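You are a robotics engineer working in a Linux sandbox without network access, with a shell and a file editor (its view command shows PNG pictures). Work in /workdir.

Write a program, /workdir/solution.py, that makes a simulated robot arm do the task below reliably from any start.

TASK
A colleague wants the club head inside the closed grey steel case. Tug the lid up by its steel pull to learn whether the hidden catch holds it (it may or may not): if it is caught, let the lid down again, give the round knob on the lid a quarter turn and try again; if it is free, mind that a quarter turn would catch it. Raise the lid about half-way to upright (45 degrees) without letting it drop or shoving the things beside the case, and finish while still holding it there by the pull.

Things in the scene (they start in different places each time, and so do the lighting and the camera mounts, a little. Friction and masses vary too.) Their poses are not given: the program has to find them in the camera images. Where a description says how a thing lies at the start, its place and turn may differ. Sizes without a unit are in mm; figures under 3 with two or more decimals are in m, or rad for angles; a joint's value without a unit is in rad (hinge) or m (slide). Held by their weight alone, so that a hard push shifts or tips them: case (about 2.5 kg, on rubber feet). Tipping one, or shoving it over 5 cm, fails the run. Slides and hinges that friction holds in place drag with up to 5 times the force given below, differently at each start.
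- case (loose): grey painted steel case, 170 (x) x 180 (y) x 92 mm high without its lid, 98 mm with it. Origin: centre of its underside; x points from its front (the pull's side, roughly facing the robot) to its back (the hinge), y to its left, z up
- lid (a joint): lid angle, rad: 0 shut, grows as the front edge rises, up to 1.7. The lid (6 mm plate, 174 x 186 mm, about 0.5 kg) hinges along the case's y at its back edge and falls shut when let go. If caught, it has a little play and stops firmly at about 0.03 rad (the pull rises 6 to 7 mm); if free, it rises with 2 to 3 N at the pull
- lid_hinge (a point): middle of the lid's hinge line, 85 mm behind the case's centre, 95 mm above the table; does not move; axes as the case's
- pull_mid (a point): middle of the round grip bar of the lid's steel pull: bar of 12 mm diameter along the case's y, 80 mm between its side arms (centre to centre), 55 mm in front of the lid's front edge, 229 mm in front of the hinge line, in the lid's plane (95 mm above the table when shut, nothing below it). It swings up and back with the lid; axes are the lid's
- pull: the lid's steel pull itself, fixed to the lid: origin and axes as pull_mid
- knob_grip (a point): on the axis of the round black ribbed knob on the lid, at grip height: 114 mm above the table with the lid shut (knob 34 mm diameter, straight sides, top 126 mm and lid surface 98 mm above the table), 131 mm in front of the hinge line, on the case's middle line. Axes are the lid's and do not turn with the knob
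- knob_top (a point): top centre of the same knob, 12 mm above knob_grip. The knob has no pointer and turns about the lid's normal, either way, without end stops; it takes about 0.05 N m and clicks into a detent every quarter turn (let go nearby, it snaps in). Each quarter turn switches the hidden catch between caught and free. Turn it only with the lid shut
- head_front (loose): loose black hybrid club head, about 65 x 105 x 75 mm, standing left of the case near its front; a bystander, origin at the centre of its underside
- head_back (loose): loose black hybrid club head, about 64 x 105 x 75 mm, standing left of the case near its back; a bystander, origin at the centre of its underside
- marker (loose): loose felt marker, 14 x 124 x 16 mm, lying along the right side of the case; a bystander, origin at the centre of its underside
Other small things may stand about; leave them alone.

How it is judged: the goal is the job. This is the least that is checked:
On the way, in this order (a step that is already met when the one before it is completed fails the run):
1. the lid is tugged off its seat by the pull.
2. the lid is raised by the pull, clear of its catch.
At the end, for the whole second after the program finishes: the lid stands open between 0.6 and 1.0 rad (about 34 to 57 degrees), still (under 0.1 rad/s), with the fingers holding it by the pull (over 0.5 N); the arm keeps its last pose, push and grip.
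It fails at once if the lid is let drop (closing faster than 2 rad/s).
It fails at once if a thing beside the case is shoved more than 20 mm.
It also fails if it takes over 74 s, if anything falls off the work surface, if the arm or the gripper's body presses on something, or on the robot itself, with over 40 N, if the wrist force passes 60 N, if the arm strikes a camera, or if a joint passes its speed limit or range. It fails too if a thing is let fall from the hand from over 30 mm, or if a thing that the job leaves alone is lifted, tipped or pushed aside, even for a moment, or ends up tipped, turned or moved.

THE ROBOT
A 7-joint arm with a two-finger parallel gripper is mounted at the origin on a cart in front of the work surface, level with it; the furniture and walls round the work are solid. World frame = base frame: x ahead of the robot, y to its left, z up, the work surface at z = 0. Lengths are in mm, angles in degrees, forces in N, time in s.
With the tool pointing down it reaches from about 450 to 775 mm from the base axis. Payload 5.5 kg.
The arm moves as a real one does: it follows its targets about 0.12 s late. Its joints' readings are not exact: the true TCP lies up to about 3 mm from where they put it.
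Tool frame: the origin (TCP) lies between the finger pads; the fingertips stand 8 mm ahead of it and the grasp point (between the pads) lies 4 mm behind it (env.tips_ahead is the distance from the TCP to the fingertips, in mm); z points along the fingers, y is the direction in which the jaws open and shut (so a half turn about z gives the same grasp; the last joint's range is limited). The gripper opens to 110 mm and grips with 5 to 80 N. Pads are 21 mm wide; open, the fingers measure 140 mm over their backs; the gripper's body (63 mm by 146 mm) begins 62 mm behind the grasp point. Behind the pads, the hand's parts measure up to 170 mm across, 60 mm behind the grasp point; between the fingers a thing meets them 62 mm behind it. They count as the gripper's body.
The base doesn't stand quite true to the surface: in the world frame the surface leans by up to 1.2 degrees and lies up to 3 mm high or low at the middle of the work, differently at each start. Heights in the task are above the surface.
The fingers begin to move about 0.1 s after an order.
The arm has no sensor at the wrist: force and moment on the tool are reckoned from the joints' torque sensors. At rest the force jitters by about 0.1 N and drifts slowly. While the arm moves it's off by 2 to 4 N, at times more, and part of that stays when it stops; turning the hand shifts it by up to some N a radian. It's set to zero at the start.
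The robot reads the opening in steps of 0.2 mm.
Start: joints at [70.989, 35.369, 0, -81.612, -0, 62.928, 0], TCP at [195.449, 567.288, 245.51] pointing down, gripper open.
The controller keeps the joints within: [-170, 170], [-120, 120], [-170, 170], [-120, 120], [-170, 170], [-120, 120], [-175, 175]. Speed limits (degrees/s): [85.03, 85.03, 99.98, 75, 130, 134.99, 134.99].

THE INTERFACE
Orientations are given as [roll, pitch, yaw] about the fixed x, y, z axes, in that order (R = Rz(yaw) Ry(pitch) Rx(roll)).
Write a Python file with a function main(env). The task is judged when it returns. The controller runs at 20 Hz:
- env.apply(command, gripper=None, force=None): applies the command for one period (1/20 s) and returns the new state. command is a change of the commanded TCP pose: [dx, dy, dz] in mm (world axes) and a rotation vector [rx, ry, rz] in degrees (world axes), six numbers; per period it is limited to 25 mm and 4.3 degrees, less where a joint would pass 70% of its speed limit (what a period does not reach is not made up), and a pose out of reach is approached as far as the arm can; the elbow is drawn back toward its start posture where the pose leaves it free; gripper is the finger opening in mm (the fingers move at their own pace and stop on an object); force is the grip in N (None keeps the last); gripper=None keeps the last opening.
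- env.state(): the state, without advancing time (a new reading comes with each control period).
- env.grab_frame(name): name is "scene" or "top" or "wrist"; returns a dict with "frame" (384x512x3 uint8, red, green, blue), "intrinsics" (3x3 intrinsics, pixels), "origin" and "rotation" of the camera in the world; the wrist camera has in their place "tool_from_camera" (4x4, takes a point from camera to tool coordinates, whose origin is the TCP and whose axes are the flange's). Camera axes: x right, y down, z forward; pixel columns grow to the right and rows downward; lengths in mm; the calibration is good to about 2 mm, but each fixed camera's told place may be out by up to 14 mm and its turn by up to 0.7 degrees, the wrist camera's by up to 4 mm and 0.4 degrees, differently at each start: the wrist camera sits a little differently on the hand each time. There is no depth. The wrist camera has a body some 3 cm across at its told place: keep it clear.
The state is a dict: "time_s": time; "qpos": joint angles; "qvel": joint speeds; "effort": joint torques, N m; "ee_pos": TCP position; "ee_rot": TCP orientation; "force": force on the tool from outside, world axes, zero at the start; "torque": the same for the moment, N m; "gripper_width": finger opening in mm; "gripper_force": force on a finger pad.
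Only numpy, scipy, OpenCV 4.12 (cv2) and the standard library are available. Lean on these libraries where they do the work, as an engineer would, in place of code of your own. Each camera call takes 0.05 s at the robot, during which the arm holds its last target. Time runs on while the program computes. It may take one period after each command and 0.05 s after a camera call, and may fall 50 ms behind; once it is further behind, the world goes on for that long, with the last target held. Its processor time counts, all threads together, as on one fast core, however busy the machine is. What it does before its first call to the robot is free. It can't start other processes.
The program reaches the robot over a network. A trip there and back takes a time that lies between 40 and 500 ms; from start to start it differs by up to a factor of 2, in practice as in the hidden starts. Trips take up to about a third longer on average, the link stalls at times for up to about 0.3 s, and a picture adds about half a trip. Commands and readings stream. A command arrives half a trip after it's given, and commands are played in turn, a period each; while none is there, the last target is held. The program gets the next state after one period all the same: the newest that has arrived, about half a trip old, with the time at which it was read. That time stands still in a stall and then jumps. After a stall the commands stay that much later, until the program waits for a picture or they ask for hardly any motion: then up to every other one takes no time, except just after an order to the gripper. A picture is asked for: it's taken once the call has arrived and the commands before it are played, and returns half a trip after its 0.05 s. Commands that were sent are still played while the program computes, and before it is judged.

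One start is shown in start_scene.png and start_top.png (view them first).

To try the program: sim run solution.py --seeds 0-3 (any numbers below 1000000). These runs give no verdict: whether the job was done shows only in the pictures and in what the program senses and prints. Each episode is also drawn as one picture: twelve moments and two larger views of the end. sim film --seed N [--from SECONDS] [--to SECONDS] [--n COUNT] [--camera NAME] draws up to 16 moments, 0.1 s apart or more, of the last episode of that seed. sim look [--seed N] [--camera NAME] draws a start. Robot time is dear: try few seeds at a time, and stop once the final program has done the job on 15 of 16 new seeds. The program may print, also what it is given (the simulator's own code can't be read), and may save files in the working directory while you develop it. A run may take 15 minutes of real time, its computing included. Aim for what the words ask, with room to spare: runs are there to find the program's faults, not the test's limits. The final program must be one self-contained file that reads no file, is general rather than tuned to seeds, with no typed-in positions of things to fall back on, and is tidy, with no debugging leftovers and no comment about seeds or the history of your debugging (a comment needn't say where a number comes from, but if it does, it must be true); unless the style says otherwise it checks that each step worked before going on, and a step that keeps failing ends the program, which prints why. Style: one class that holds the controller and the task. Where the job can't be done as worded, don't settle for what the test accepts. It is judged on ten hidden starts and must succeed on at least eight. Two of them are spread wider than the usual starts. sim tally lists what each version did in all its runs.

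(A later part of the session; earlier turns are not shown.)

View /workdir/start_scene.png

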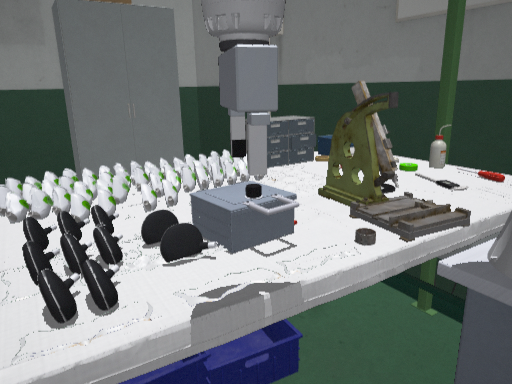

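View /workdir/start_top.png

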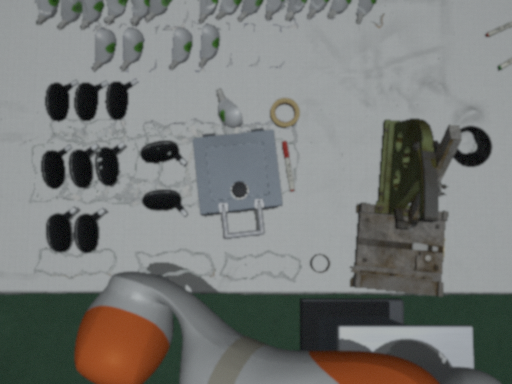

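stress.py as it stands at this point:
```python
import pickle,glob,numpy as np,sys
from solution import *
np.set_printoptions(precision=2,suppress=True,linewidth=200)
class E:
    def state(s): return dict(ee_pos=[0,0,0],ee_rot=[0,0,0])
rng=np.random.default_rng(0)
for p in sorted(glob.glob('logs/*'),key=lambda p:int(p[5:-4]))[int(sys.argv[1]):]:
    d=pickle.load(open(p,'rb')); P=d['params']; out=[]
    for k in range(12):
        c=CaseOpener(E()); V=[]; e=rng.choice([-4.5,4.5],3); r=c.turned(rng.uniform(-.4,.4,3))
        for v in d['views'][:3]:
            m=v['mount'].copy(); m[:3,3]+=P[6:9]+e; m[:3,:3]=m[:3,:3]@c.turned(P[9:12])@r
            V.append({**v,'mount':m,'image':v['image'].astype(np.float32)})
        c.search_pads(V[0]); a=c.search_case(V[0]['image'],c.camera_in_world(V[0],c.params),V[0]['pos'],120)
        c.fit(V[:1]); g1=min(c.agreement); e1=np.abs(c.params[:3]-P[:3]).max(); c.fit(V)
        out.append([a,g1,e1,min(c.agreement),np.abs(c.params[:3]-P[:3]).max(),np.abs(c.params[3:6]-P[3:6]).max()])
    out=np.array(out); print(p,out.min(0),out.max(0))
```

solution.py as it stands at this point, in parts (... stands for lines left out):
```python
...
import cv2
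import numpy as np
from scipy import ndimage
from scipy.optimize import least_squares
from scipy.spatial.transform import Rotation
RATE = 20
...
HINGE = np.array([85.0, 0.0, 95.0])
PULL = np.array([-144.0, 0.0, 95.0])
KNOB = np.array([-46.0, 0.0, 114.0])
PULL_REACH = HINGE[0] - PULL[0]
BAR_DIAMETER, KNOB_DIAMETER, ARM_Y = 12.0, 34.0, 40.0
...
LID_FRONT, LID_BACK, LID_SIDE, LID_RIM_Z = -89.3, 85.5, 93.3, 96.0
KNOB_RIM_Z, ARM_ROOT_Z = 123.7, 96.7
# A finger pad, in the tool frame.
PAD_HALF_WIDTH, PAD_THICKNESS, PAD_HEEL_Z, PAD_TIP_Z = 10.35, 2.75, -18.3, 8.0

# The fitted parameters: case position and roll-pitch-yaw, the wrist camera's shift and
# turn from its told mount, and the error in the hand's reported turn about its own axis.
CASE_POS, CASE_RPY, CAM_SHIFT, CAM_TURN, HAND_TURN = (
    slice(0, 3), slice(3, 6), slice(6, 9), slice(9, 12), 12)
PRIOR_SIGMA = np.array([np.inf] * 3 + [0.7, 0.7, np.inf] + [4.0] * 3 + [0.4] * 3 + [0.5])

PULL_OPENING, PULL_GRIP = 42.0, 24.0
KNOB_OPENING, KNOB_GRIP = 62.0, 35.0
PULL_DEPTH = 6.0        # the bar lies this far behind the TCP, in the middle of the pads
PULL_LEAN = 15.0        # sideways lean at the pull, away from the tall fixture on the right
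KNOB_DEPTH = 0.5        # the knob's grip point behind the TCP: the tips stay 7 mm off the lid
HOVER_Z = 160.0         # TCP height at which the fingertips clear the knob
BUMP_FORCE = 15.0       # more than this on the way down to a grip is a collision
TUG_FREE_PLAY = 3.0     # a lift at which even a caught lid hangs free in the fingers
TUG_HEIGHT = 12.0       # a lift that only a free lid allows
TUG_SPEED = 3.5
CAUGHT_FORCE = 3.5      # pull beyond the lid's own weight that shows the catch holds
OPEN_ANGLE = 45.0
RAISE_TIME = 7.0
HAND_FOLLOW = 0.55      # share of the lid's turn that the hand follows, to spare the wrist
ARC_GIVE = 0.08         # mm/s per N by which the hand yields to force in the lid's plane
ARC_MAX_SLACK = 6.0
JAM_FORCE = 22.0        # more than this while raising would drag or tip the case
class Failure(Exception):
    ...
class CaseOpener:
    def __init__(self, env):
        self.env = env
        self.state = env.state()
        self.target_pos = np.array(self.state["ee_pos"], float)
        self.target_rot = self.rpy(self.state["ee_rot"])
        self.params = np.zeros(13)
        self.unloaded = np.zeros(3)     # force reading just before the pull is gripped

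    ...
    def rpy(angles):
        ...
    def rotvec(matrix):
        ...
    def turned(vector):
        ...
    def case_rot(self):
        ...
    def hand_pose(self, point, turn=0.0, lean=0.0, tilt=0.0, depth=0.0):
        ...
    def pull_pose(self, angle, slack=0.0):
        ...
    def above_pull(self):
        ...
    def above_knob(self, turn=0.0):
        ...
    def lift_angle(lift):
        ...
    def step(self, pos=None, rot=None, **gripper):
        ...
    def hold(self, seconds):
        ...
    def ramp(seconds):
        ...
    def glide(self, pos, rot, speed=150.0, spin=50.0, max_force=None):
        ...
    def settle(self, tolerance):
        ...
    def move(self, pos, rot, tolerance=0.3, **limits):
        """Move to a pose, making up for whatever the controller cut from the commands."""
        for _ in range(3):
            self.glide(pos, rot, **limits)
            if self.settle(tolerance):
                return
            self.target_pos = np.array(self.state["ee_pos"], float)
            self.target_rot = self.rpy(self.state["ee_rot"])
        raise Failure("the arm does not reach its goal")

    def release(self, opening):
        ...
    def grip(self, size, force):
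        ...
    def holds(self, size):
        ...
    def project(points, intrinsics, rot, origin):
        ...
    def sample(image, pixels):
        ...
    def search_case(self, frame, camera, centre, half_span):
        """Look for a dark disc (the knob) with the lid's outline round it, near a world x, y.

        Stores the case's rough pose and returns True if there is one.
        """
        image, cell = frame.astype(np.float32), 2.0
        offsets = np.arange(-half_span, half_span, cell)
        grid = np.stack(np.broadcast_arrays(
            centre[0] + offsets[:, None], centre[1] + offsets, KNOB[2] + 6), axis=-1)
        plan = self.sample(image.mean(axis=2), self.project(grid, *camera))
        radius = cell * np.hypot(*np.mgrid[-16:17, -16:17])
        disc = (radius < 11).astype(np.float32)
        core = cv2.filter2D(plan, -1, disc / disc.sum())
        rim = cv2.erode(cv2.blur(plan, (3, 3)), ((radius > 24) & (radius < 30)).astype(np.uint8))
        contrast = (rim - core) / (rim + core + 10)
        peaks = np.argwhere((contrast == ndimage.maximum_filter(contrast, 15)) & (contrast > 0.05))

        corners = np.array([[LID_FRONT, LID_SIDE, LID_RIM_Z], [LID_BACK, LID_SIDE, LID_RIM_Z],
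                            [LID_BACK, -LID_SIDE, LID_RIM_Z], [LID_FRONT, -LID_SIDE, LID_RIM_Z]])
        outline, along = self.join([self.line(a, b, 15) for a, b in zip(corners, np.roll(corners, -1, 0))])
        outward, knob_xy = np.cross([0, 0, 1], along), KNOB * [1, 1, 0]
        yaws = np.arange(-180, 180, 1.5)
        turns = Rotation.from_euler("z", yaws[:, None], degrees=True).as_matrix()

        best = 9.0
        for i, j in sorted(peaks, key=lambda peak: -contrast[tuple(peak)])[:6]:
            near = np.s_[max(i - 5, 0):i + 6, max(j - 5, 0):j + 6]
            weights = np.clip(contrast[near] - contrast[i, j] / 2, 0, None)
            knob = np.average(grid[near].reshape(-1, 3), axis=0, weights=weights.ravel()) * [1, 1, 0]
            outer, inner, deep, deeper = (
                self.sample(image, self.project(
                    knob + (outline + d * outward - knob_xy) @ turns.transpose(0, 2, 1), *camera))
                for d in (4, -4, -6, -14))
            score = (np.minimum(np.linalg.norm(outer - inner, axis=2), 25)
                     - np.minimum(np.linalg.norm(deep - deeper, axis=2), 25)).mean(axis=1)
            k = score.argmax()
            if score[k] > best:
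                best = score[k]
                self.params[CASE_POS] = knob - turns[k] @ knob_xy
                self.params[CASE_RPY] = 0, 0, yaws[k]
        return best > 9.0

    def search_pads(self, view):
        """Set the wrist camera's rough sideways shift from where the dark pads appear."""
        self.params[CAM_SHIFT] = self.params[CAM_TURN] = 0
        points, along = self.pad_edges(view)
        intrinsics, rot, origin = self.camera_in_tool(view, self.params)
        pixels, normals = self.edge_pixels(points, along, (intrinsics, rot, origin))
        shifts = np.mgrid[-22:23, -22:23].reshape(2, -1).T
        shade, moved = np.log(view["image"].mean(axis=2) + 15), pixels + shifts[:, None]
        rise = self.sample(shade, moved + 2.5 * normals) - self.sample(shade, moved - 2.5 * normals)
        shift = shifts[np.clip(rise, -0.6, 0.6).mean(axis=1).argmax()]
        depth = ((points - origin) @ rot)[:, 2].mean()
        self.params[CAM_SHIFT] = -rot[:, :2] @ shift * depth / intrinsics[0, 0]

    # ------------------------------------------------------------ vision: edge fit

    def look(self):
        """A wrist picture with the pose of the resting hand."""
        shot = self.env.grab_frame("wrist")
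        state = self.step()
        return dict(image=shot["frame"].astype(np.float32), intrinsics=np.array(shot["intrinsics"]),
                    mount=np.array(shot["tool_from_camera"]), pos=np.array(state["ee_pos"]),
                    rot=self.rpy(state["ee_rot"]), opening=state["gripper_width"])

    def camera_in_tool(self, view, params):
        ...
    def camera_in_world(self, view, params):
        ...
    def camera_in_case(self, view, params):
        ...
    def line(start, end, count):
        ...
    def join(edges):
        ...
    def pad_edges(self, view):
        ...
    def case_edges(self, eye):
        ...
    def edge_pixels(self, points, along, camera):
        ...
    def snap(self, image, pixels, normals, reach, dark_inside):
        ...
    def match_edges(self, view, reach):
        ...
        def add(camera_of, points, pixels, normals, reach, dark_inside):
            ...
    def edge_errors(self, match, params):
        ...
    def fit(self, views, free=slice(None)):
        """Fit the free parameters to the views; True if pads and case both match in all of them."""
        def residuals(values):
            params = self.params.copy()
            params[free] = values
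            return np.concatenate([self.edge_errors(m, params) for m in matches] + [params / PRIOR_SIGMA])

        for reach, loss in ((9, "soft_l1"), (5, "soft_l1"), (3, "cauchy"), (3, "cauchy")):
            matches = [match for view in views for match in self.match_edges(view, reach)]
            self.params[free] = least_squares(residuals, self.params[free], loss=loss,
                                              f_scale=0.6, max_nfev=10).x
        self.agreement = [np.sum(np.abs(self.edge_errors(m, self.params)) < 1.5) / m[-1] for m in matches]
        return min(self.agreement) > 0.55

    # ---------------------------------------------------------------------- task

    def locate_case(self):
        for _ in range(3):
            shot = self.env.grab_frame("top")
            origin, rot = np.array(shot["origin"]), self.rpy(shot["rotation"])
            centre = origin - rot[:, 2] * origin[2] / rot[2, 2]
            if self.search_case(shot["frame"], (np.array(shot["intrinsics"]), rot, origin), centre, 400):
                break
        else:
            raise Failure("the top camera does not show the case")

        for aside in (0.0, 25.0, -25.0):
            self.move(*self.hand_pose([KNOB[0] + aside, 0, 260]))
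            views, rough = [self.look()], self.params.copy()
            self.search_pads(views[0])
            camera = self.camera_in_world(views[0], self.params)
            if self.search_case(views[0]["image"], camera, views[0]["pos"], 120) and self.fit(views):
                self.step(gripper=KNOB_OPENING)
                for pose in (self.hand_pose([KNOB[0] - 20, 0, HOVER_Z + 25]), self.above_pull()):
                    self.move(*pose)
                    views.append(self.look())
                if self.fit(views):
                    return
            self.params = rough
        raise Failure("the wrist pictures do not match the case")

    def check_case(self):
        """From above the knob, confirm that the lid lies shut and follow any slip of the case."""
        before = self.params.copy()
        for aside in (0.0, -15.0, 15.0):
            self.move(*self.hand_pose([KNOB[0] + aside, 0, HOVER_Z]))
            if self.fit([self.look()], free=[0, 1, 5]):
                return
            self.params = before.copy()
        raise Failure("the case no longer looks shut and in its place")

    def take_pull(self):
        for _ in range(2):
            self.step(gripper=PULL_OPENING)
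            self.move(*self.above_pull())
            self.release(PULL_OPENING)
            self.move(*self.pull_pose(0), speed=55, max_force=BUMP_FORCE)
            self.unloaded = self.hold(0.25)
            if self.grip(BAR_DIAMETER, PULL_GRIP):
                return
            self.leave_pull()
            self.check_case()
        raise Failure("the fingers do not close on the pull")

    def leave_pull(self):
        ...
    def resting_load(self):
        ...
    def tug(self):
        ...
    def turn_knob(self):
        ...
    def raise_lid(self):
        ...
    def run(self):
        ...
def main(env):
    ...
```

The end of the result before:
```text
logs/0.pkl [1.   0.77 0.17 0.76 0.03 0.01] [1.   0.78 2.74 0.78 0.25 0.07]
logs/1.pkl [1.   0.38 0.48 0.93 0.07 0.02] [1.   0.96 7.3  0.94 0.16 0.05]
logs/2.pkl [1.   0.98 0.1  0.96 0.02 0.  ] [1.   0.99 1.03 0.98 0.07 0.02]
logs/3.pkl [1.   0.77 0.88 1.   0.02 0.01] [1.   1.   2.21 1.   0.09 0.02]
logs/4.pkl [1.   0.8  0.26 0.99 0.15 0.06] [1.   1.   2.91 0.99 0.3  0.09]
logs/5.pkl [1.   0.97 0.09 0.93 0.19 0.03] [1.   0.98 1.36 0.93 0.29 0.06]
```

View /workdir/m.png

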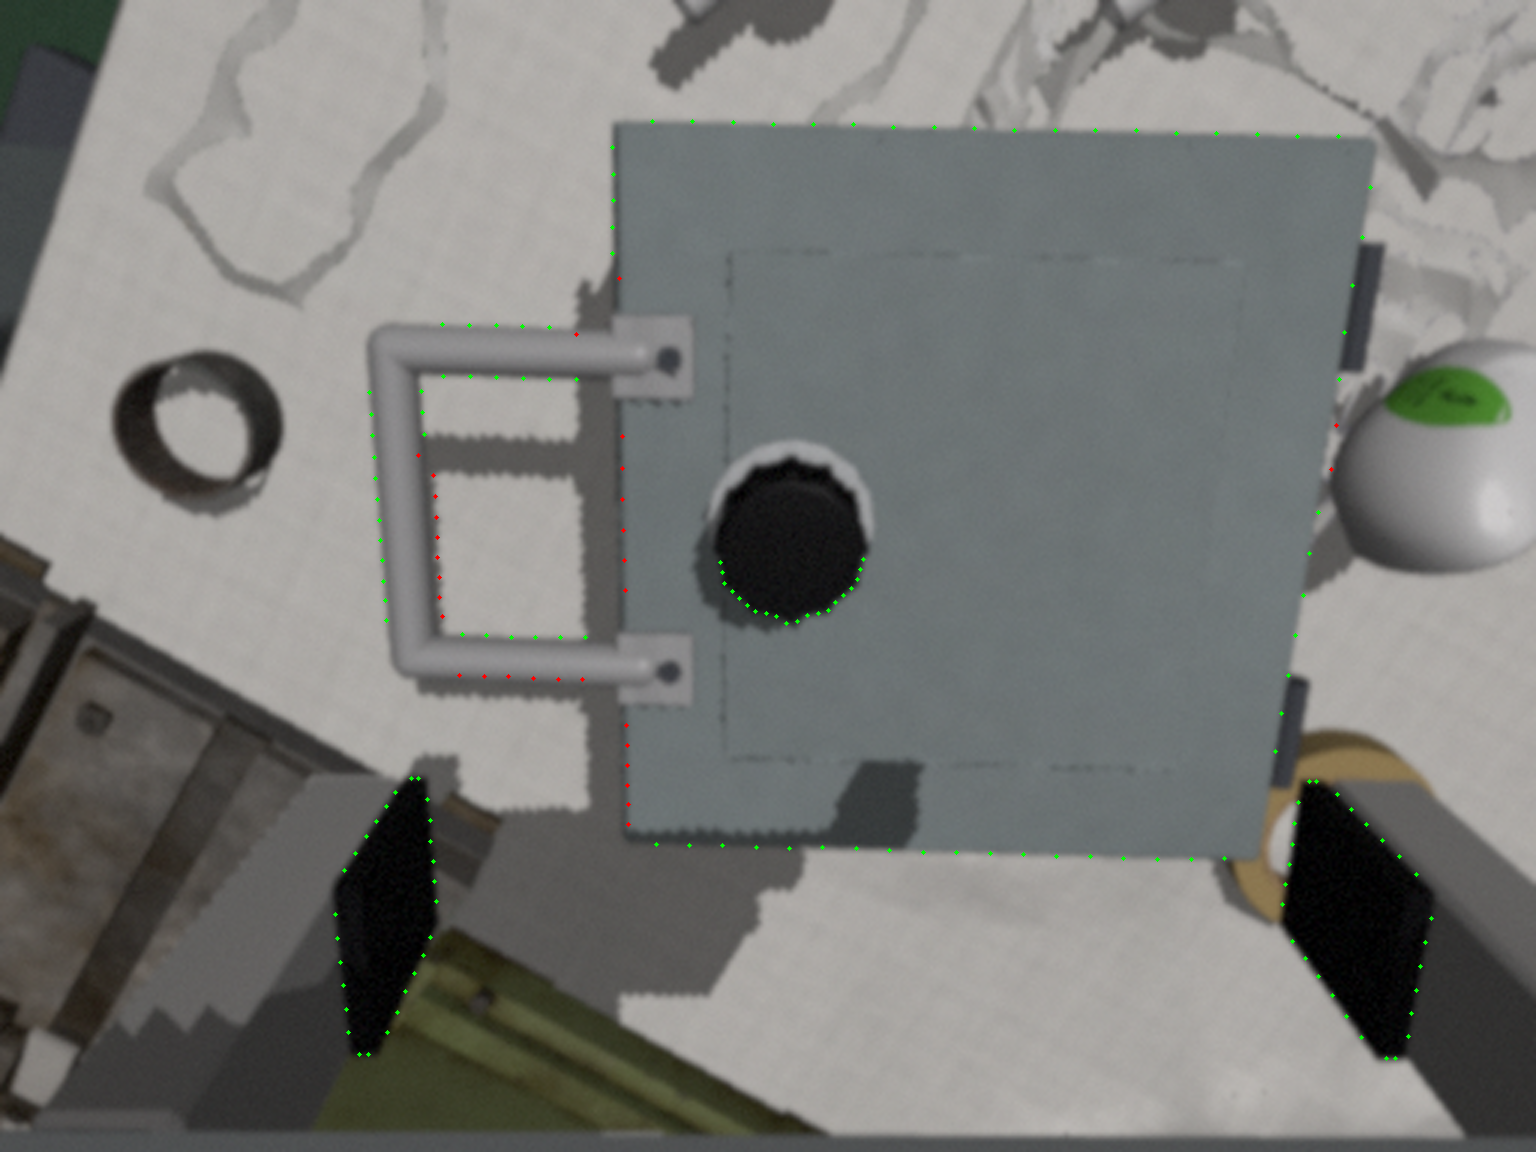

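```bash
cd /workdir; python3 - <<'E'
s=open('solution.py').read()
i=s.index("    def search_pads"); j=s.index("    # ------------------------------------------------------------ vision: edge fit")
s=s[:i]+'''    def search_pads(self, view):
        """Set the wrist camera's rough shift from where the dark pads appear."""
        points, along = self.pad_edges(view)
        intrinsics, rot, told = self.camera_in_tool(view, np.zeros_like(self.params))
        shade = np.log(view["image"].mean(axis=2) + 15)
        shifts = np.mgrid[-22:23, -22:23].reshape(2, -1).T
        best = -np.inf
        for advance in (-6, -3, 0, 3, 6):
            origin = told + advance * rot[:, 2]
            pixels, normals = self.edge_pixels(points, along, (intrinsics, rot, origin))
            moved = pixels + shifts[:, None]
            rise = self.sample(shade, moved + 2 * normals) - self.sample(shade, moved - 2 * normals)
            score = np.clip(rise, -0.6, 0.6).mean(axis=1)
            if score.max() > best:
                best = score.max()
                mm_per_pixel = ((points - origin) @ rot)[:, 2].mean() / intrinsics[0, 0]
                self.params[CAM_SHIFT] = origin - told - rot[:, :2] @ shifts[score.argmax()] * mm_per_pixel

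'''+s[j:]
def rep(a,b):
    global s
    assert s.count(a)==1,(a,s.count(a)); s=s.replace(a,b)
rep("        best = 9.0\n","        best = MIN_OUTLINE_SCORE\n"); rep("return best > 9.0","return best > MIN_OUTLINE_SCORE")
rep("min(self.agreement) > 0.55","min(self.agreement) > MIN_AGREEMENT")
rep("        self.params = np.zeros(13)\n","        self.params = np.zeros(len(PRIOR_SIGMA))\n        self.agreement = []             # share of matched edge points per outline in the last fit\n")
rep("free=[0, 1, 5]","free=CASE_SLIP")
rep("[0.4] * 3 + [0.5])\n","[0.4] * 3 + [0.5])\nCASE_SLIP = [0, 1, 5]   # the parameters that change if the case slides: x, y and yaw\nMIN_OUTLINE_SCORE = 9.0\nMIN_AGREEMENT = 0.55\n")
rep('''        raise Failure("the wrist pictures do not match the case")''','''        raise Failure(f"the wrist pictures do not match the case (agreement {np.round(self.agreement, 2)})")''')
rep('''    def locate_case(self):
''','''    def locate_case(self):
        """Find the case from the top camera, then measure it from three wrist views."""
''')
rep('''    def take_pull(self):
''','''    def take_pull(self):
        """Grip the bar from above, one finger in front of it and one between it and the lid."""
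''')
rep("        self.target_rot = self.rpy(self.state[\"ee_rot\"])\n        self.params","        self.target_rot = self.rpy(self.state[\"ee_rot\"])\n        self.params")
open('solution.py','w').write(s)
E
python3 stress.py 0; sed -n 1,175p solution.py; sed -n '/-- task/,$p' solution.py | head -50
```

```text
logs/0.pkl [1.   0.77 0.17 0.76 0.04 0.01] [1.   0.78 1.96 0.78 0.23 0.07]
logs/1.pkl [1.   0.96 0.5  0.93 0.06 0.02] [1.   0.96 1.7  0.94 0.17 0.04]
logs/2.pkl [1.   0.99 0.13 0.96 0.02 0.  ] [1.   0.99 1.03 0.98 0.07 0.02]
logs/3.pkl [1.   1.   0.86 1.   0.02 0.  ] [1.   1.   1.47 1.   0.09 0.02]
logs/4.pkl [1.   0.99 0.28 0.99 0.15 0.06] [1.   1.   1.7  0.99 0.31 0.09]
logs/5.pkl [1.   0.98 0.1  0.93 0.18 0.03] [1.   0.98 1.32 0.93 0.3  0.06]
"""Open the steel case by its pull, freeing the hidden catch first if it holds the lid.

The top camera finds the case roughly. An edge model of the lid, pull, knob and finger
pads, fitted to wrist pictures, then gives the case's pose and the camera's true mount.
Units are mm, degrees, N and s. Case frame: x to the hinge, y to the left, z up.
"""
import cv2
import numpy as np
from scipy import ndimage
from scipy.optimize import least_squares
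from scipy.spatial.transform import Rotation

RATE = 20

# The case, in its own frame, lid shut.
HINGE = np.array([85.0, 0.0, 95.0])
PULL = np.array([-144.0, 0.0, 95.0])
KNOB = np.array([-46.0, 0.0, 114.0])
PULL_REACH = HINGE[0] - PULL[0]
BAR_DIAMETER, KNOB_DIAMETER, ARM_Y = 12.0, 34.0, 40.0
# Outlines as the cameras see them: the lid's and the knob's lie a little below their tops.
LID_FRONT, LID_BACK, LID_SIDE, LID_RIM_Z = -89.3, 85.5, 93.3, 96.0
KNOB_RIM_Z, ARM_ROOT_Z = 123.7, 96.7
# A finger pad, in the tool frame.
PAD_HALF_WIDTH, PAD_THICKNESS, PAD_HEEL_Z, PAD_TIP_Z = 10.35, 2.75, -18.3, 8.0

# The fitted parameters: case position and roll-pitch-yaw, the wrist camera's shift and
# turn from its told mount, and the error in the hand's reported turn about its own axis.
CASE_POS, CASE_RPY, CAM_SHIFT, CAM_TURN, HAND_TURN = (
    slice(0, 3), slice(3, 6), slice(6, 9), slice(9, 12), 12)
PRIOR_SIGMA = np.array([np.inf] * 3 + [0.7, 0.7, np.inf] + [4.0] * 3 + [0.4] * 3 + [0.5])
CASE_SLIP = [0, 1, 5]   # the parameters that change if the case slides: x, y and yaw
MIN_OUTLINE_SCORE = 9.0
MIN_AGREEMENT = 0.55

PULL_OPENING, PULL_GRIP = 42.0, 24.0
KNOB_OPENING, KNOB_GRIP = 62.0, 35.0
PULL_DEPTH = 6.0        # the bar lies this far behind the TCP, in the middle of the pads
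PULL_LEAN = 15.0        # sideways lean at the pull, away from the tall fixture on the right
KNOB_DEPTH = 0.5        # the knob's grip point behind the TCP: the tips stay 7 mm off the lid
HOVER_Z = 160.0         # TCP height at which the fingertips clear the knob
BUMP_FORCE = 15.0       # more than this on the way down to a grip is a collision
TUG_FREE_PLAY = 3.0     # a lift at which even a caught lid hangs free in the fingers
TUG_HEIGHT = 12.0       # a lift that only a free lid allows
TUG_SPEED = 3.5
CAUGHT_FORCE = 3.5      # pull beyond the lid's own weight that shows the catch holds
OPEN_ANGLE = 45.0
RAISE_TIME = 7.0
HAND_FOLLOW = 0.55      # share of the lid's turn that the hand follows, to spare the wrist
ARC_GIVE = 0.08         # mm/s per N by which the hand yields to force in the lid's plane
ARC_MAX_SLACK = 6.0
JAM_FORCE = 22.0        # more than this while raising would drag or tip the case


class Failure(Exception):
    """A step did not work; the message says why."""


class CaseOpener:
    def __init__(self, env):
        self.env = env
        self.state = env.state()
        self.target_pos = np.array(self.state["ee_pos"], float)
        self.target_rot = self.rpy(self.state["ee_rot"])
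        self.params = np.zeros(len(PRIOR_SIGMA))
        self.agreement = []             # share of matched edge points per outline in the last fit
        self.unloaded = np.zeros(3)     # force reading just before the pull is gripped

    # ------------------------------------------------------------------ geometry

    @staticmethod
    def rpy(angles):
        return Rotation.from_euler("xyz", angles, degrees=True).as_matrix()

    @staticmethod
    def rotvec(matrix):
        return Rotation.from_matrix(matrix).as_rotvec(degrees=True)

    @staticmethod
    def turned(vector):
        return Rotation.from_rotvec(vector, degrees=True).as_matrix()

    @property
    def case_rot(self):
        return self.rpy(self.params[CASE_RPY])

    def hand_pose(self, point, turn=0.0, lean=0.0, tilt=0.0, depth=0.0):
        """World pose of the hand with a case-frame point lying depth behind its TCP.

        By default it points down, jaws along the case's x. turn is about its own axis,
        lean is toward the case's left and tilt is the way the lid opens.
        """
        rot = self.case_rot @ self.rpy([-lean, tilt, 0]) @ self.rpy([180, 0, turn - 90])
        return (self.params[CASE_POS] + self.case_rot @ point + depth * rot[:, 2],
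                rot @ self.turned([0, 0, -self.params[HAND_TURN]]))

    def pull_pose(self, angle, slack=0.0):
        """Hand pose that holds the pull at a lid angle; slack is an offset in the lid's axes."""
        bar = HINGE + self.rpy([0, angle, 0]) @ (PULL - HINGE + slack)
        return self.hand_pose(bar, lean=PULL_LEAN, tilt=HAND_FOLLOW * angle, depth=PULL_DEPTH)

    def above_pull(self):
        return self.hand_pose([PULL[0], 0, HOVER_Z], lean=PULL_LEAN)

    def above_knob(self, turn=0.0):
        return self.hand_pose([KNOB[0], 0, HOVER_Z], turn=turn)

    @staticmethod
    def lift_angle(lift):
        return np.degrees(lift / PULL_REACH)

    # -------------------------------------------------------------------- motion

    def step(self, pos=None, rot=None, **gripper):
        """Run one control period toward a pose (the present target by default)."""
        pos = self.target_pos if pos is None else pos
        rot = self.target_rot if rot is None else rot
        command = np.r_[pos - self.target_pos, self.rotvec(rot @ self.target_rot.T)]
        self.target_pos, self.target_rot = pos, rot
        self.state = self.env.apply(command, **gripper)
        return self.state

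    def hold(self, seconds):
        """Hold still; returns the mean force on the tool meanwhile."""
        return np.mean([self.step()["force"] for _ in range(round(seconds * RATE))], axis=0)

    @staticmethod
    def ramp(seconds):
        """Fractions from 0 to 1, one per period, with a smooth start and stop."""
        u = np.linspace(0, 1, int(np.ceil(seconds * RATE)) + 1)[1:]
        return u * u * (3 - 2 * u)

    def glide(self, pos, rot, speed=150.0, spin=50.0, max_force=None):
        """Send a straight move; with max_force, back out and fail if the hand meets something."""
        start_pos, start_rot, start_force = self.target_pos, self.target_rot, self.state["force"]
        shift, turn = pos - start_pos, self.rotvec(rot @ start_rot.T)
        for u in self.ramp(max(0.3, np.linalg.norm(shift) / speed, np.linalg.norm(turn) / spin)):
            state = self.step(start_pos + u * shift, self.turned(u * turn) @ start_rot)
            if max_force and np.linalg.norm(state["force"] - start_force) > max_force:
                self.glide(start_pos, start_rot)
                raise Failure("the hand met something on its way down")

    def settle(self, tolerance):
        """Wait until the readings show the hand at its target; False if they never do."""
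        for _ in range(2 * RATE):
            state = self.step()
            miss = np.linalg.norm(state["ee_pos"] - self.target_pos)
            twist = np.linalg.norm(self.rotvec(self.rpy(state["ee_rot"]) @ self.target_rot.T))
            if miss < tolerance and twist < tolerance / 2:
                return True
        return False

    def move(self, pos, rot, tolerance=0.3, **limits):
        """Move to a pose, making up for whatever the controller cut from the commands."""
        for _ in range(3):
            self.glide(pos, rot, **limits)
            if self.settle(tolerance):
                return
            self.target_pos = np.array(self.state["ee_pos"], float)
            self.target_rot = self.rpy(self.state["ee_rot"])
        raise Failure("the arm does not reach its goal")

    def release(self, opening):
        self.step(gripper=opening)
        for _ in range(3 * RATE):
            if abs(self.step()["gripper_width"] - opening) < 2.0:
                return
        raise Failure("the fingers do not open")

    def grip(self, size, force):
        """Shut the fingers; True if they press on something of about the given size."""
        self.step(gripper=0.0, force=force)
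        widths = []
        for _ in range(3 * RATE):
            state = self.step()
    # ---------------------------------------------------------------------- task

    def locate_case(self):
        """Find the case from the top camera, then measure it from three wrist views."""
        for _ in range(3):
            shot = self.env.grab_frame("top")
            origin, rot = np.array(shot["origin"]), self.rpy(shot["rotation"])
            centre = origin - rot[:, 2] * origin[2] / rot[2, 2]
            if self.search_case(shot["frame"], (np.array(shot["intrinsics"]), rot, origin), centre, 400):
                break
        else:
            raise Failure("the top camera does not show the case")

        for aside in (0.0, 25.0, -25.0):
            self.move(*self.hand_pose([KNOB[0] + aside, 0, 260]))
            views, rough = [self.look()], self.params.copy()
            self.search_pads(views[0])
            camera = self.camera_in_world(views[0], self.params)
            if self.search_case(views[0]["image"], camera, views[0]["pos"], 120) and self.fit(views):
                self.step(gripper=KNOB_OPENING)
                for pose in (self.hand_pose([KNOB[0] - 20, 0, HOVER_Z + 25]), self.above_pull()):
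                    self.move(*pose)
                    views.append(self.look())
                if self.fit(views):
                    return
            self.params = rough
        raise Failure(f"the wrist pictures do not match the case (agreement {np.round(self.agreement, 2)})")

    def check_case(self):
        """From above the knob, confirm that the lid lies shut and follow any slip of the case."""
        before = self.params.copy()
        for aside in (0.0, -15.0, 15.0):
            self.move(*self.hand_pose([KNOB[0] + aside, 0, HOVER_Z]))
            if self.fit([self.look()], free=CASE_SLIP):
                return
            self.params = before.copy()
        raise Failure("the case no longer looks shut and in its place")

    def take_pull(self):
        """Grip the bar from above, one finger in front of it and one between it and the lid."""
        for _ in range(2):
            self.step(gripper=PULL_OPENING)
            self.move(*self.above_pull())
            self.release(PULL_OPENING)
            self.move(*self.pull_pose(0), speed=55, max_force=BUMP_FORCE)
            self.unloaded = self.hold(0.25)
            if self.grip(BAR_DIAMETER, PULL_GRIP):
                return
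            self.leave_pull()
            self.check_case()
```

```bash
cd /workdir; sim run solution.py --seeds 100-103; sim run solution.py --seeds 104-107
```

```text
seed 100: ran (40.34 s, 0.06 s of it while the program computed)
  peaks (forces smoothed over 0.04 s; joint_speed as a share of its limit): {'wrist_N': 10.39, 'joint_speed': 0.64}
  printed:
    tug: +7.4 N beyond the lid's weight at 7.2 mm: caught
    tug: +1.9 N beyond the lid's weight at 12.1 mm: free
    done: holding the lid at 45 degrees after 1 quarter turn(s)
seed 101: ran (40.52 s, 0.45 s of it while the program computed)
  peaks (forces smoothed over 0.04 s; joint_speed as a share of its limit): {'wrist_N': 10.86, 'joint_speed': 0.47}
  printed:
    tug: +8.7 N beyond the lid's weight at 7.0 mm: caught
    tug: +1.1 N beyond the lid's weight at 12.1 mm: free
    done: holding the lid at 45 degrees after 1 quarter turn(s)
seed 102: ran (23.52 s, 0.07 s of it while the program computed)
  peaks (forces smoothed over 0.04 s; joint_speed as a share of its limit): {'wrist_N': 4.39, 'joint_speed': 0.42}
  printed:
    tug: +0.6 N beyond the lid's weight at 12.1 mm: free
    done: holding the lid at 45 degrees after 0 quarter turn(s)
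seed 103: ran (41.23 s, 0.11 s of it while the program computed)
  peaks (forces smoothed over 0.04 s; joint_speed as a share of its limit): {'wrist_N': 10.61, 'joint_speed': 0.51}
  printed:
    tug: +7.3 N beyond the lid's weight at 7.2 mm: caught
    tug: +0.5 N beyond the lid's weight at 12.1 mm: free
    done: holding the lid at 45 degrees after 1 quarter turn(s)
seed 100 drawn, picture: /workdir/pics/film_16_100.png
seed 101 drawn, picture: /workdir/pics/film_16_101.png
seed 102 drawn, picture: /workdir/pics/film_16_102.png
seed 103 drawn, picture: /workdir/pics/film_16_103.png
4 run
seed 104: ran (40.38 s, 0.11 s of it while the program computed)
  peaks (forces smoothed over 0.04 s; joint_speed as a share of its limit): {'wrist_N': 11.35, 'joint_speed': 0.47}
  printed:
    tug: +8.2 N beyond the lid's weight at 7.2 mm: caught
    tug: +1.2 N beyond the lid's weight at 12.1 mm: free
    done: holding the lid at 45 degrees after 1 quarter turn(s)
seed 105: ran (23.19 s, 0.16 s of it while the program computed)
  peaks (forces smoothed over 0.04 s; joint_speed as a share of its limit): {'wrist_N': 5.31, 'joint_speed': 0.5}
  printed:
    tug: +2.6 N beyond the lid's weight at 12.1 mm: free
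    done: holding the lid at 45 degrees after 0 quarter turn(s)
seed 106: ran (41.31 s, 0.06 s of it while the program computed)
  peaks (forces smoothed over 0.04 s; joint_speed as a share of its limit): {'wrist_N': 11.18, 'joint_speed': 0.48}
  printed:
    tug: +8.1 N beyond the lid's weight at 7.4 mm: caught
    tug: +0.4 N beyond the lid's weight at 12.1 mm: free
    done: holding the lid at 45 degrees after 1 quarter turn(s)
seed 107: ran (22.92 s, 0.08 s of it while the program computed)
  peaks (forces smoothed over 0.04 s; joint_speed as a share of its limit): {'wrist_N': 4.39, 'joint_speed': 0.51}
  printed:
    tug: +0.6 N beyond the lid's weight at 12.1 mm: free
    done: holding the lid at 45 degrees after 0 quarter turn(s)
seed 104 drawn, picture: /workdir/pics/film_20_104.png
seed 105 drawn, picture: /workdir/pics/film_20_105.png
seed 106 drawn, picture: /workdir/pics/film_20_106.png
seed 107 drawn, picture: /workdir/pics/film_20_107.png
4 run
```

```bash
cd /workdir; cat > mont.py <<'E'
import cv2,sys,glob,numpy as np
T=[]
for s in sys.argv[1:]:
    im=cv2.imread(sorted(glob.glob(f'pics/film_*_{s}.png'),key=lambda p:int(p.split('_')[1]))[-1])
    a=cv2.resize(im[30:190,70:260],(356,300),interpolation=cv2.INTER_CUBIC); b=cv2.resize(im[480:640,970:1160],(356,300),interpolation=cv2.INTER_CUBIC)
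    t=np.hstack([a,b,cv2.resize(im[675:,:600],(300,300))]); cv2.putText(t,s,(5,25),0,.9,(0,255,255),2); T.append(t)
cv2.imwrite('m.png',np.vstack([np.hstack(T[i:i+2]) for i in range(0,len(T),2)]))
E
python3 mont.py 100 101 102 103 104 105 106 107
```

View /workdir/m.png

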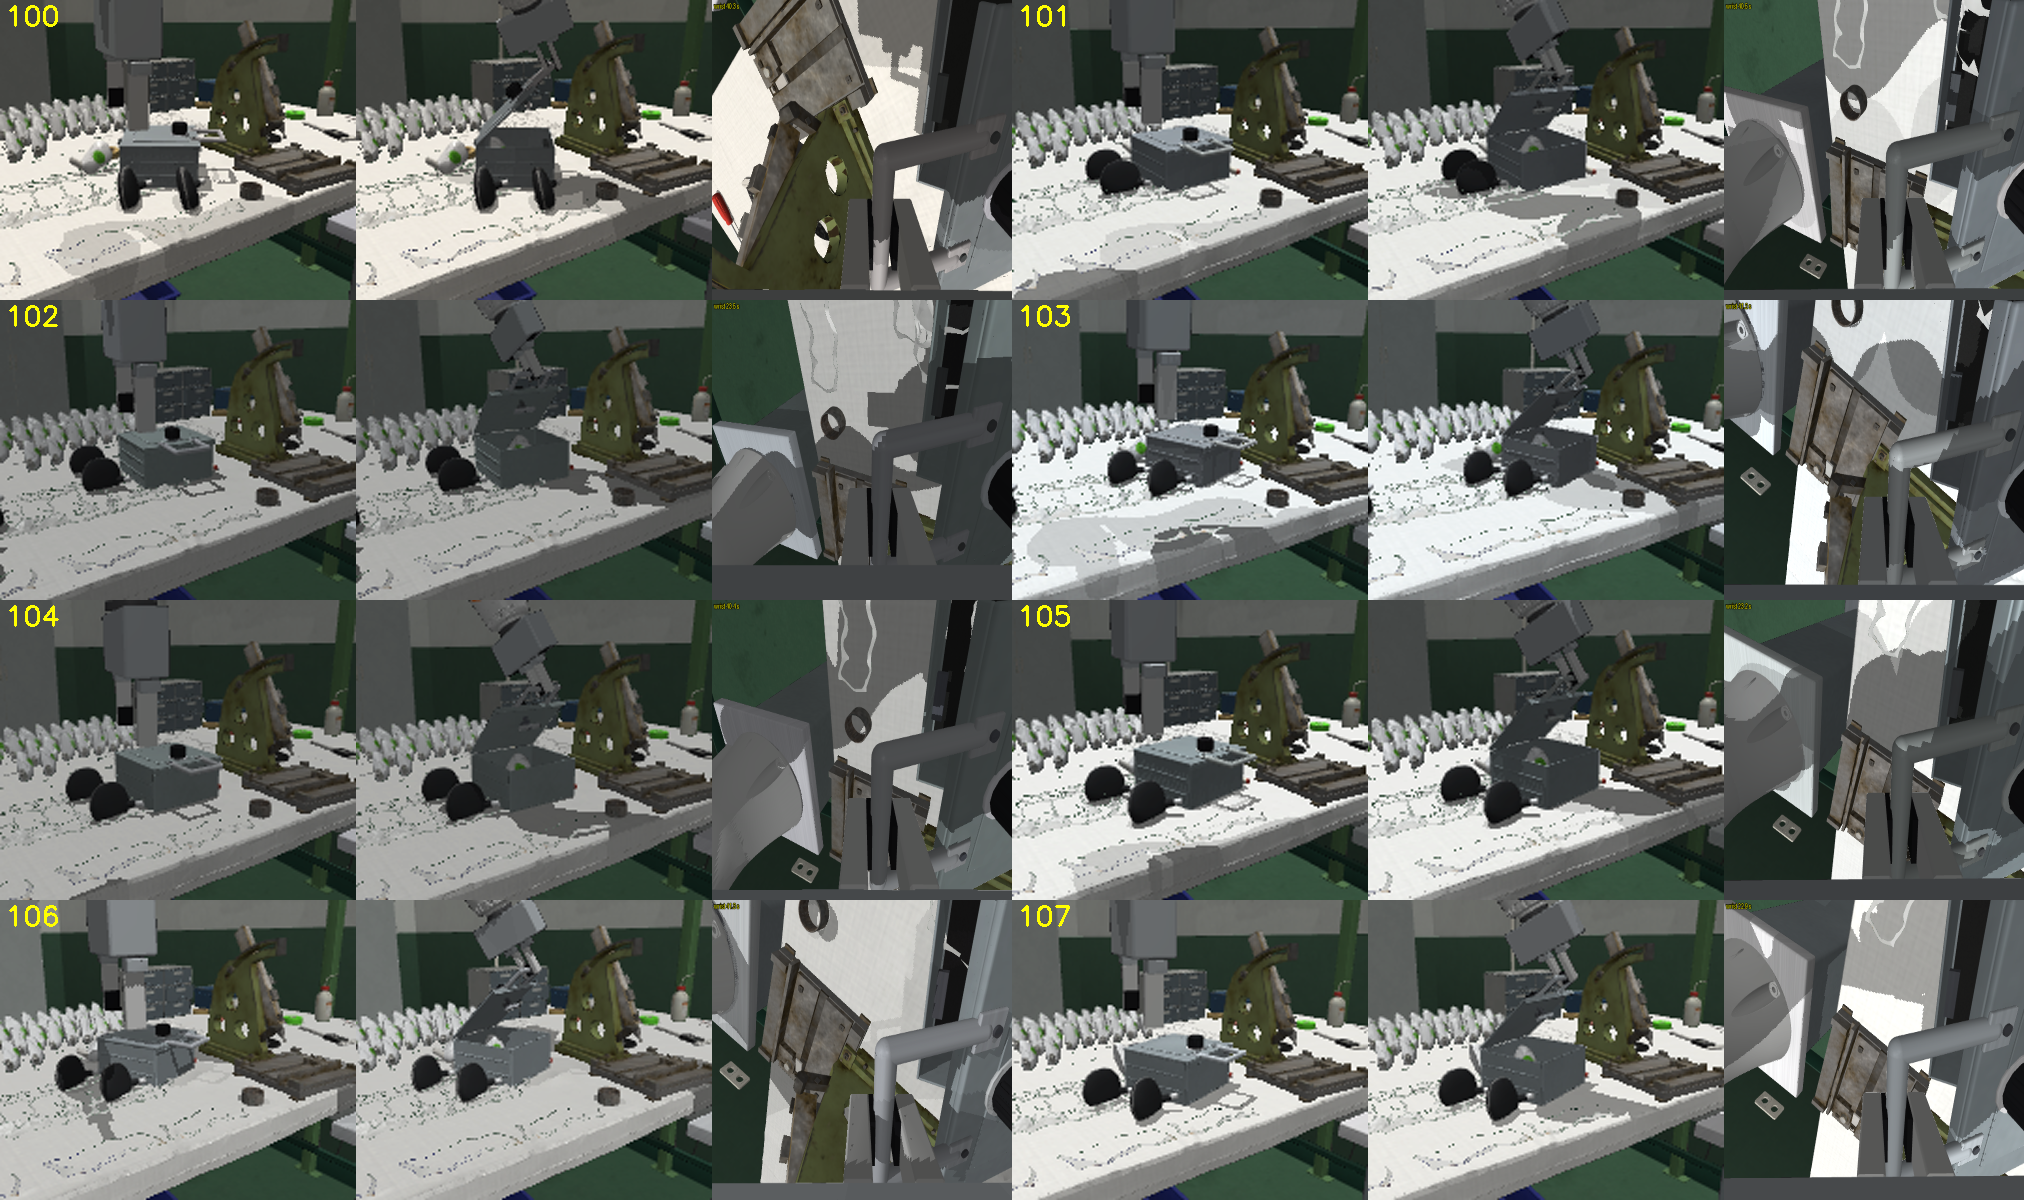

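```bash
cd /workdir; sed -i 's/^CAUGHT_FORCE = 3.5 /CAUGHT_FORCE = 4.7 /' solution.py; for r in 200-203 204-207; do sim run solution.py --seeds $r | grep -v -e drawn -e printed; done; python3 mont.py 200 201 202 203 204 205 206 207
```

View /workdir/m.png

```text
seed 200: ran (23.08 s, 0.08 s of it while the program computed)
  peaks (forces smoothed over 0.04 s; joint_speed as a share of its limit): {'wrist_N': 4.91, 'joint_speed': 0.49}
    tug: +1.7 N beyond the lid's weight at 12.1 mm: free
    done: holding the lid at 45 degrees after 0 quarter turn(s)
seed 201: ran (40.23 s, 0.19 s of it while the program computed)
  peaks (forces smoothed over 0.04 s; joint_speed as a share of its limit): {'wrist_N': 12.08, 'joint_speed': 0.46}
    tug: +7.8 N beyond the lid's weight at 7.4 mm: caught
    tug: +0.8 N beyond the lid's weight at 12.1 mm: free
    done: holding the lid at 45 degrees after 1 quarter turn(s)
seed 202: ran (15.77 s)
  peaks (forces smoothed over 0.04 s; joint_speed as a share of its limit): {'wrist_N': 3.11, 'joint_speed': 0.58}
    stopped: the arm does not reach its goal
seed 203: ran (41.78 s, 0.19 s of it while the program computed)
  peaks (forces smoothed over 0.04 s; joint_speed as a share of its limit): {'wrist_N': 12.06, 'joint_speed': 0.46}
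    tug: +8.8 N beyond the lid's weight at 7.7 mm: caught
    tug: +0.7 N beyond the lid's weight at 12.1 mm: free
    done: holding the lid at 45 degrees after 1 quarter turn(s)
4 run
seed 204: ran (40.94 s, 0.18 s of it while the program computed)
  peaks (forces smoothed over 0.04 s; joint_speed as a share of its limit): {'wrist_N': 12.53, 'joint_speed': 0.5}
    tug: +8.5 N beyond the lid's weight at 7.7 mm: caught
    tug: +0.5 N beyond the lid's weight at 12.1 mm: free
    done: holding the lid at 45 degrees after 1 quarter turn(s)
seed 205: ran (23.72 s, 0.24 s of it while the program computed)
  peaks (forces smoothed over 0.04 s; joint_speed as a share of its limit): {'wrist_N': 6.16, 'joint_speed': 0.4}
    tug: +1.8 N beyond the lid's weight at 12.1 mm: free
    done: holding the lid at 45 degrees after 0 quarter turn(s)
seed 206: ran (40.8 s, 0.33 s of it while the program computed)
  peaks (forces smoothed over 0.04 s; joint_speed as a share of its limit): {'wrist_N': 12.05, 'joint_speed': 0.52}
    tug: +8.6 N beyond the lid's weight at 7.7 mm: caught
    tug: +0.9 N beyond the lid's weight at 12.1 mm: free
    done: holding the lid at 45 degrees after 1 quarter turn(s)
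seed 207: ran (24.22 s, 0.69 s of it while the program computed)
  peaks (forces smoothed over 0.04 s; joint_speed as a share of its limit): {'wrist_N': 5.43, 'joint_speed': 0.47}
    tug: +0.5 N beyond the lid's weight at 12.1 mm: free
    done: holding the lid at 45 degrees after 0 quarter turn(s)
4 run
```

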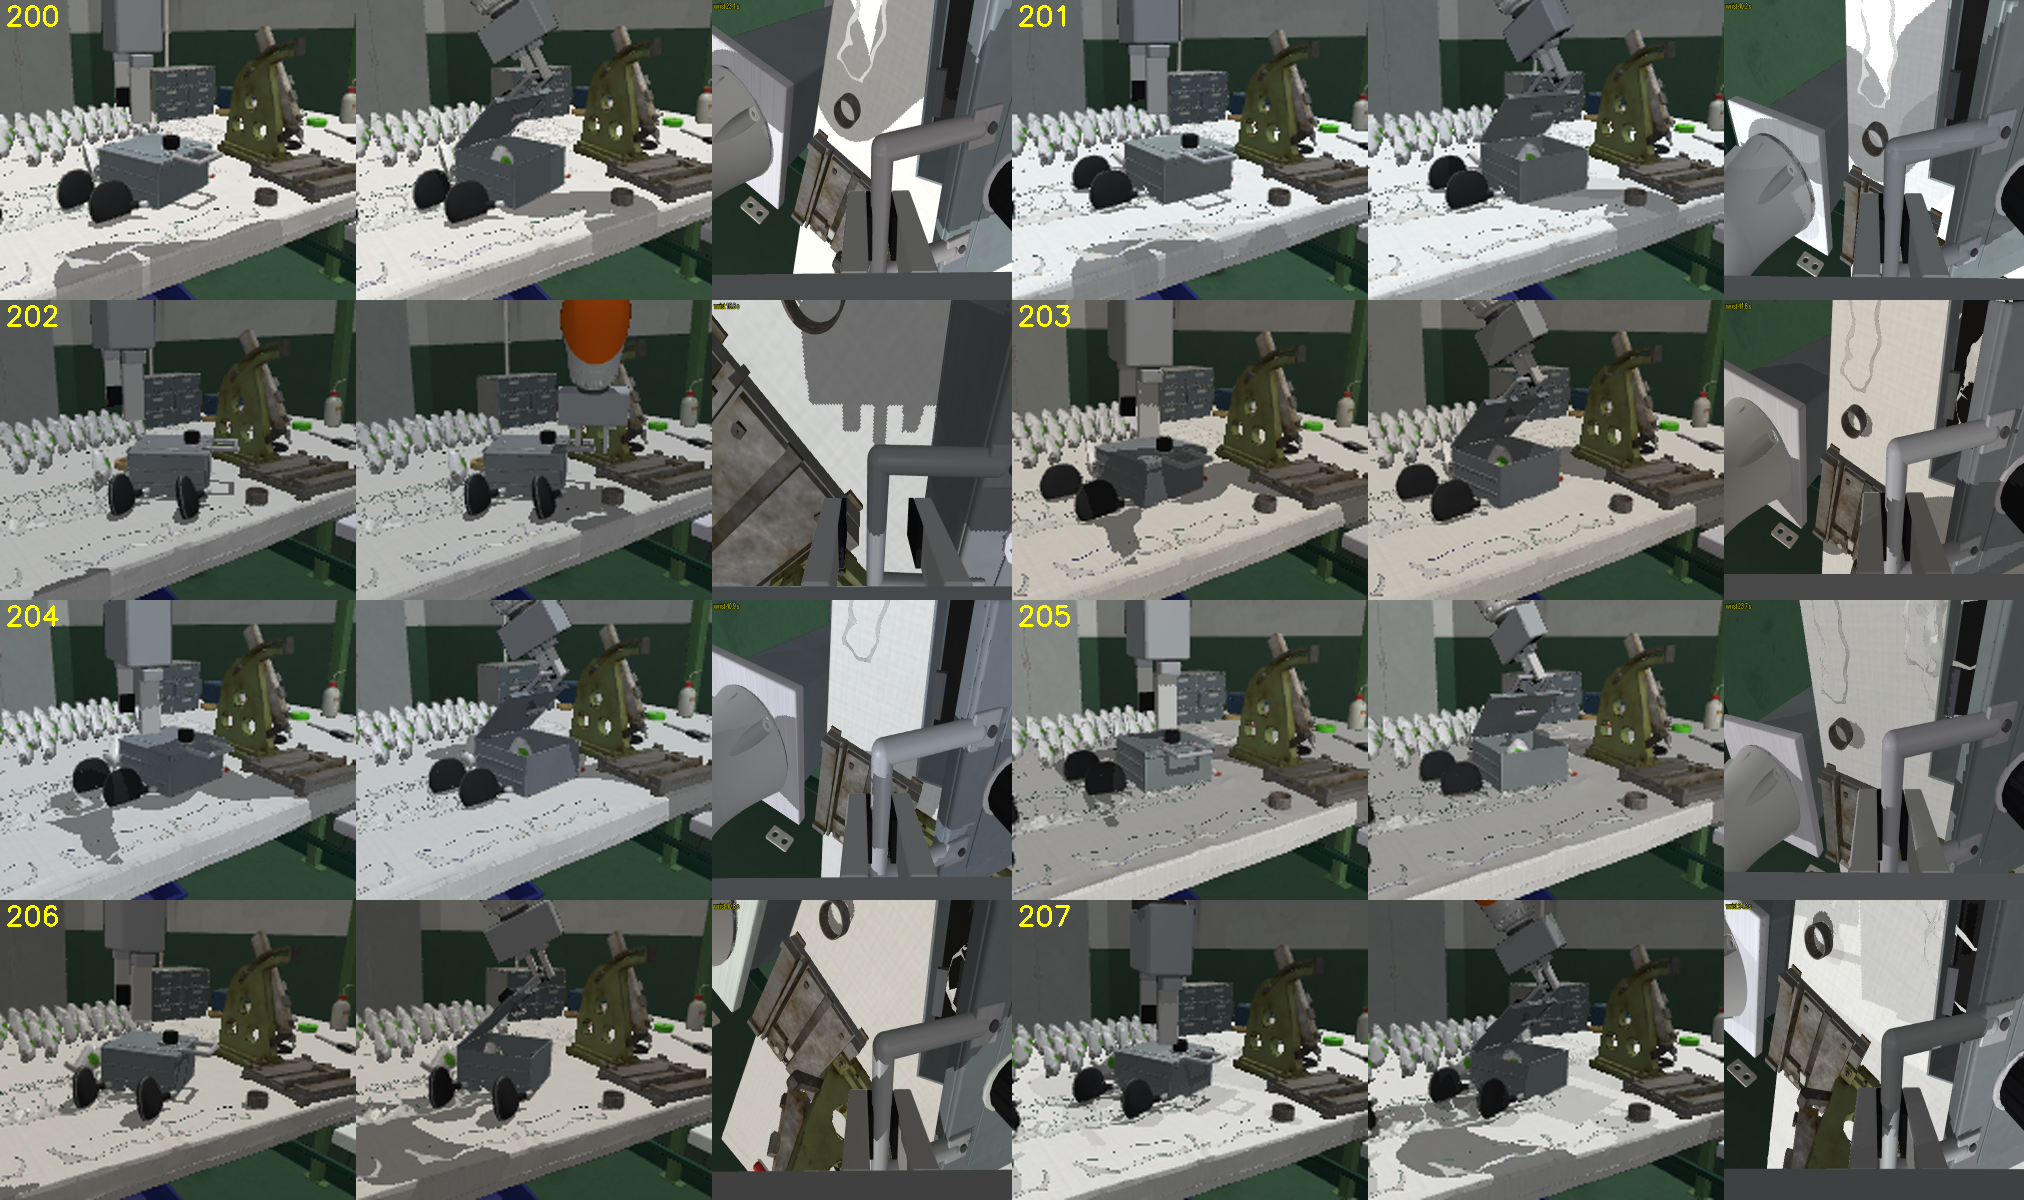

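```bash
cd /workdir; cat solution.py devtail.py > dev.py; sim run dev.py --seeds 202 | grep -v drawn
python3 - <<'E'
import pickle,glob,numpy as np
from solution import CaseOpener as C
for p in sorted(glob.glob('logs/*')):
    d=pickle.load(open(p,'rb')); r=[]
    for t,s in d['log']:
        w=s['ee_pos']-275.5*C.rpy(s['ee_rot'])[:,2]-[0,0,360]
        r.append([np.linalg.norm(w),np.sqrt(420**2+400**2+2*420*400*np.cos(np.radians(s['qpos'][3]))),s['qpos'][3],s['qpos'][5],s['qpos'][6]])
    r=np.array(r); print(p,abs(r[:,0]-r[:,1]).max().round(2),r.min(0).round(1),r.max(0).round(1))
E
```

```text
seed 202: ran (16.12 s)
  peaks (forces smoothed over 0.04 s; joint_speed as a share of its limit): {'wrist_N': 3.11, 'joint_speed': 0.58}
  printed:
      fit [497.14 274.64  -1.47   0.06  -0.29  45.85  -2.76  -1.08   0.11   0.03   0.01  -0.02  -0.  ] [1.   0.98]
      fit [496.77 273.66  -1.53  -0.03  -0.08  45.88  -2.96  -1.67   0.15  -0.06  -0.2   -0.03  -0.12] [1.   0.98 1.   0.98 0.96 0.98]
    stopped the arm does not reach its goal
    log 6 [  41.76   33.86  -11.24 -119.94  -20.48   24.56  -84.67]
1 run
logs/0.pkl 0.0 [ 446.5  446.5 -114.1   30.4  -86. ] [639.9 639.9 -77.4  87.1  -0. ]
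logs/1.pkl 0.0 [ 446.8  446.8 -114.    29.7 -113.6] [628.4 628.4 -80.   84.4  -0. ]
logs/2.pkl 0.0 [ 444.5  444.5 -114.4   29.6 -103.8] [634.1 634.1 -78.7  84.2  -0. ]
logs/3.pkl 0.0 [ 516.5  516.5 -102.    44.1  -77.5] [696.3 696.3 -63.8  96.5   0. ]
logs/4.pkl 0.0 [ 477.9  477.9 -108.8   27.4 -114.7] [656.9 656.9 -73.6  82.3   0. ]
logs/5.pkl 0.0 [ 426.4  426.4 -117.4   26.6 -102.8] [620.8 620.8 -81.6  82.   -0. ]
logs/6.pkl 0.0 [ 410.7  410.7 -119.9   24.6 -108.2] [620.8 620.8 -81.6  62.9   0. ]
```

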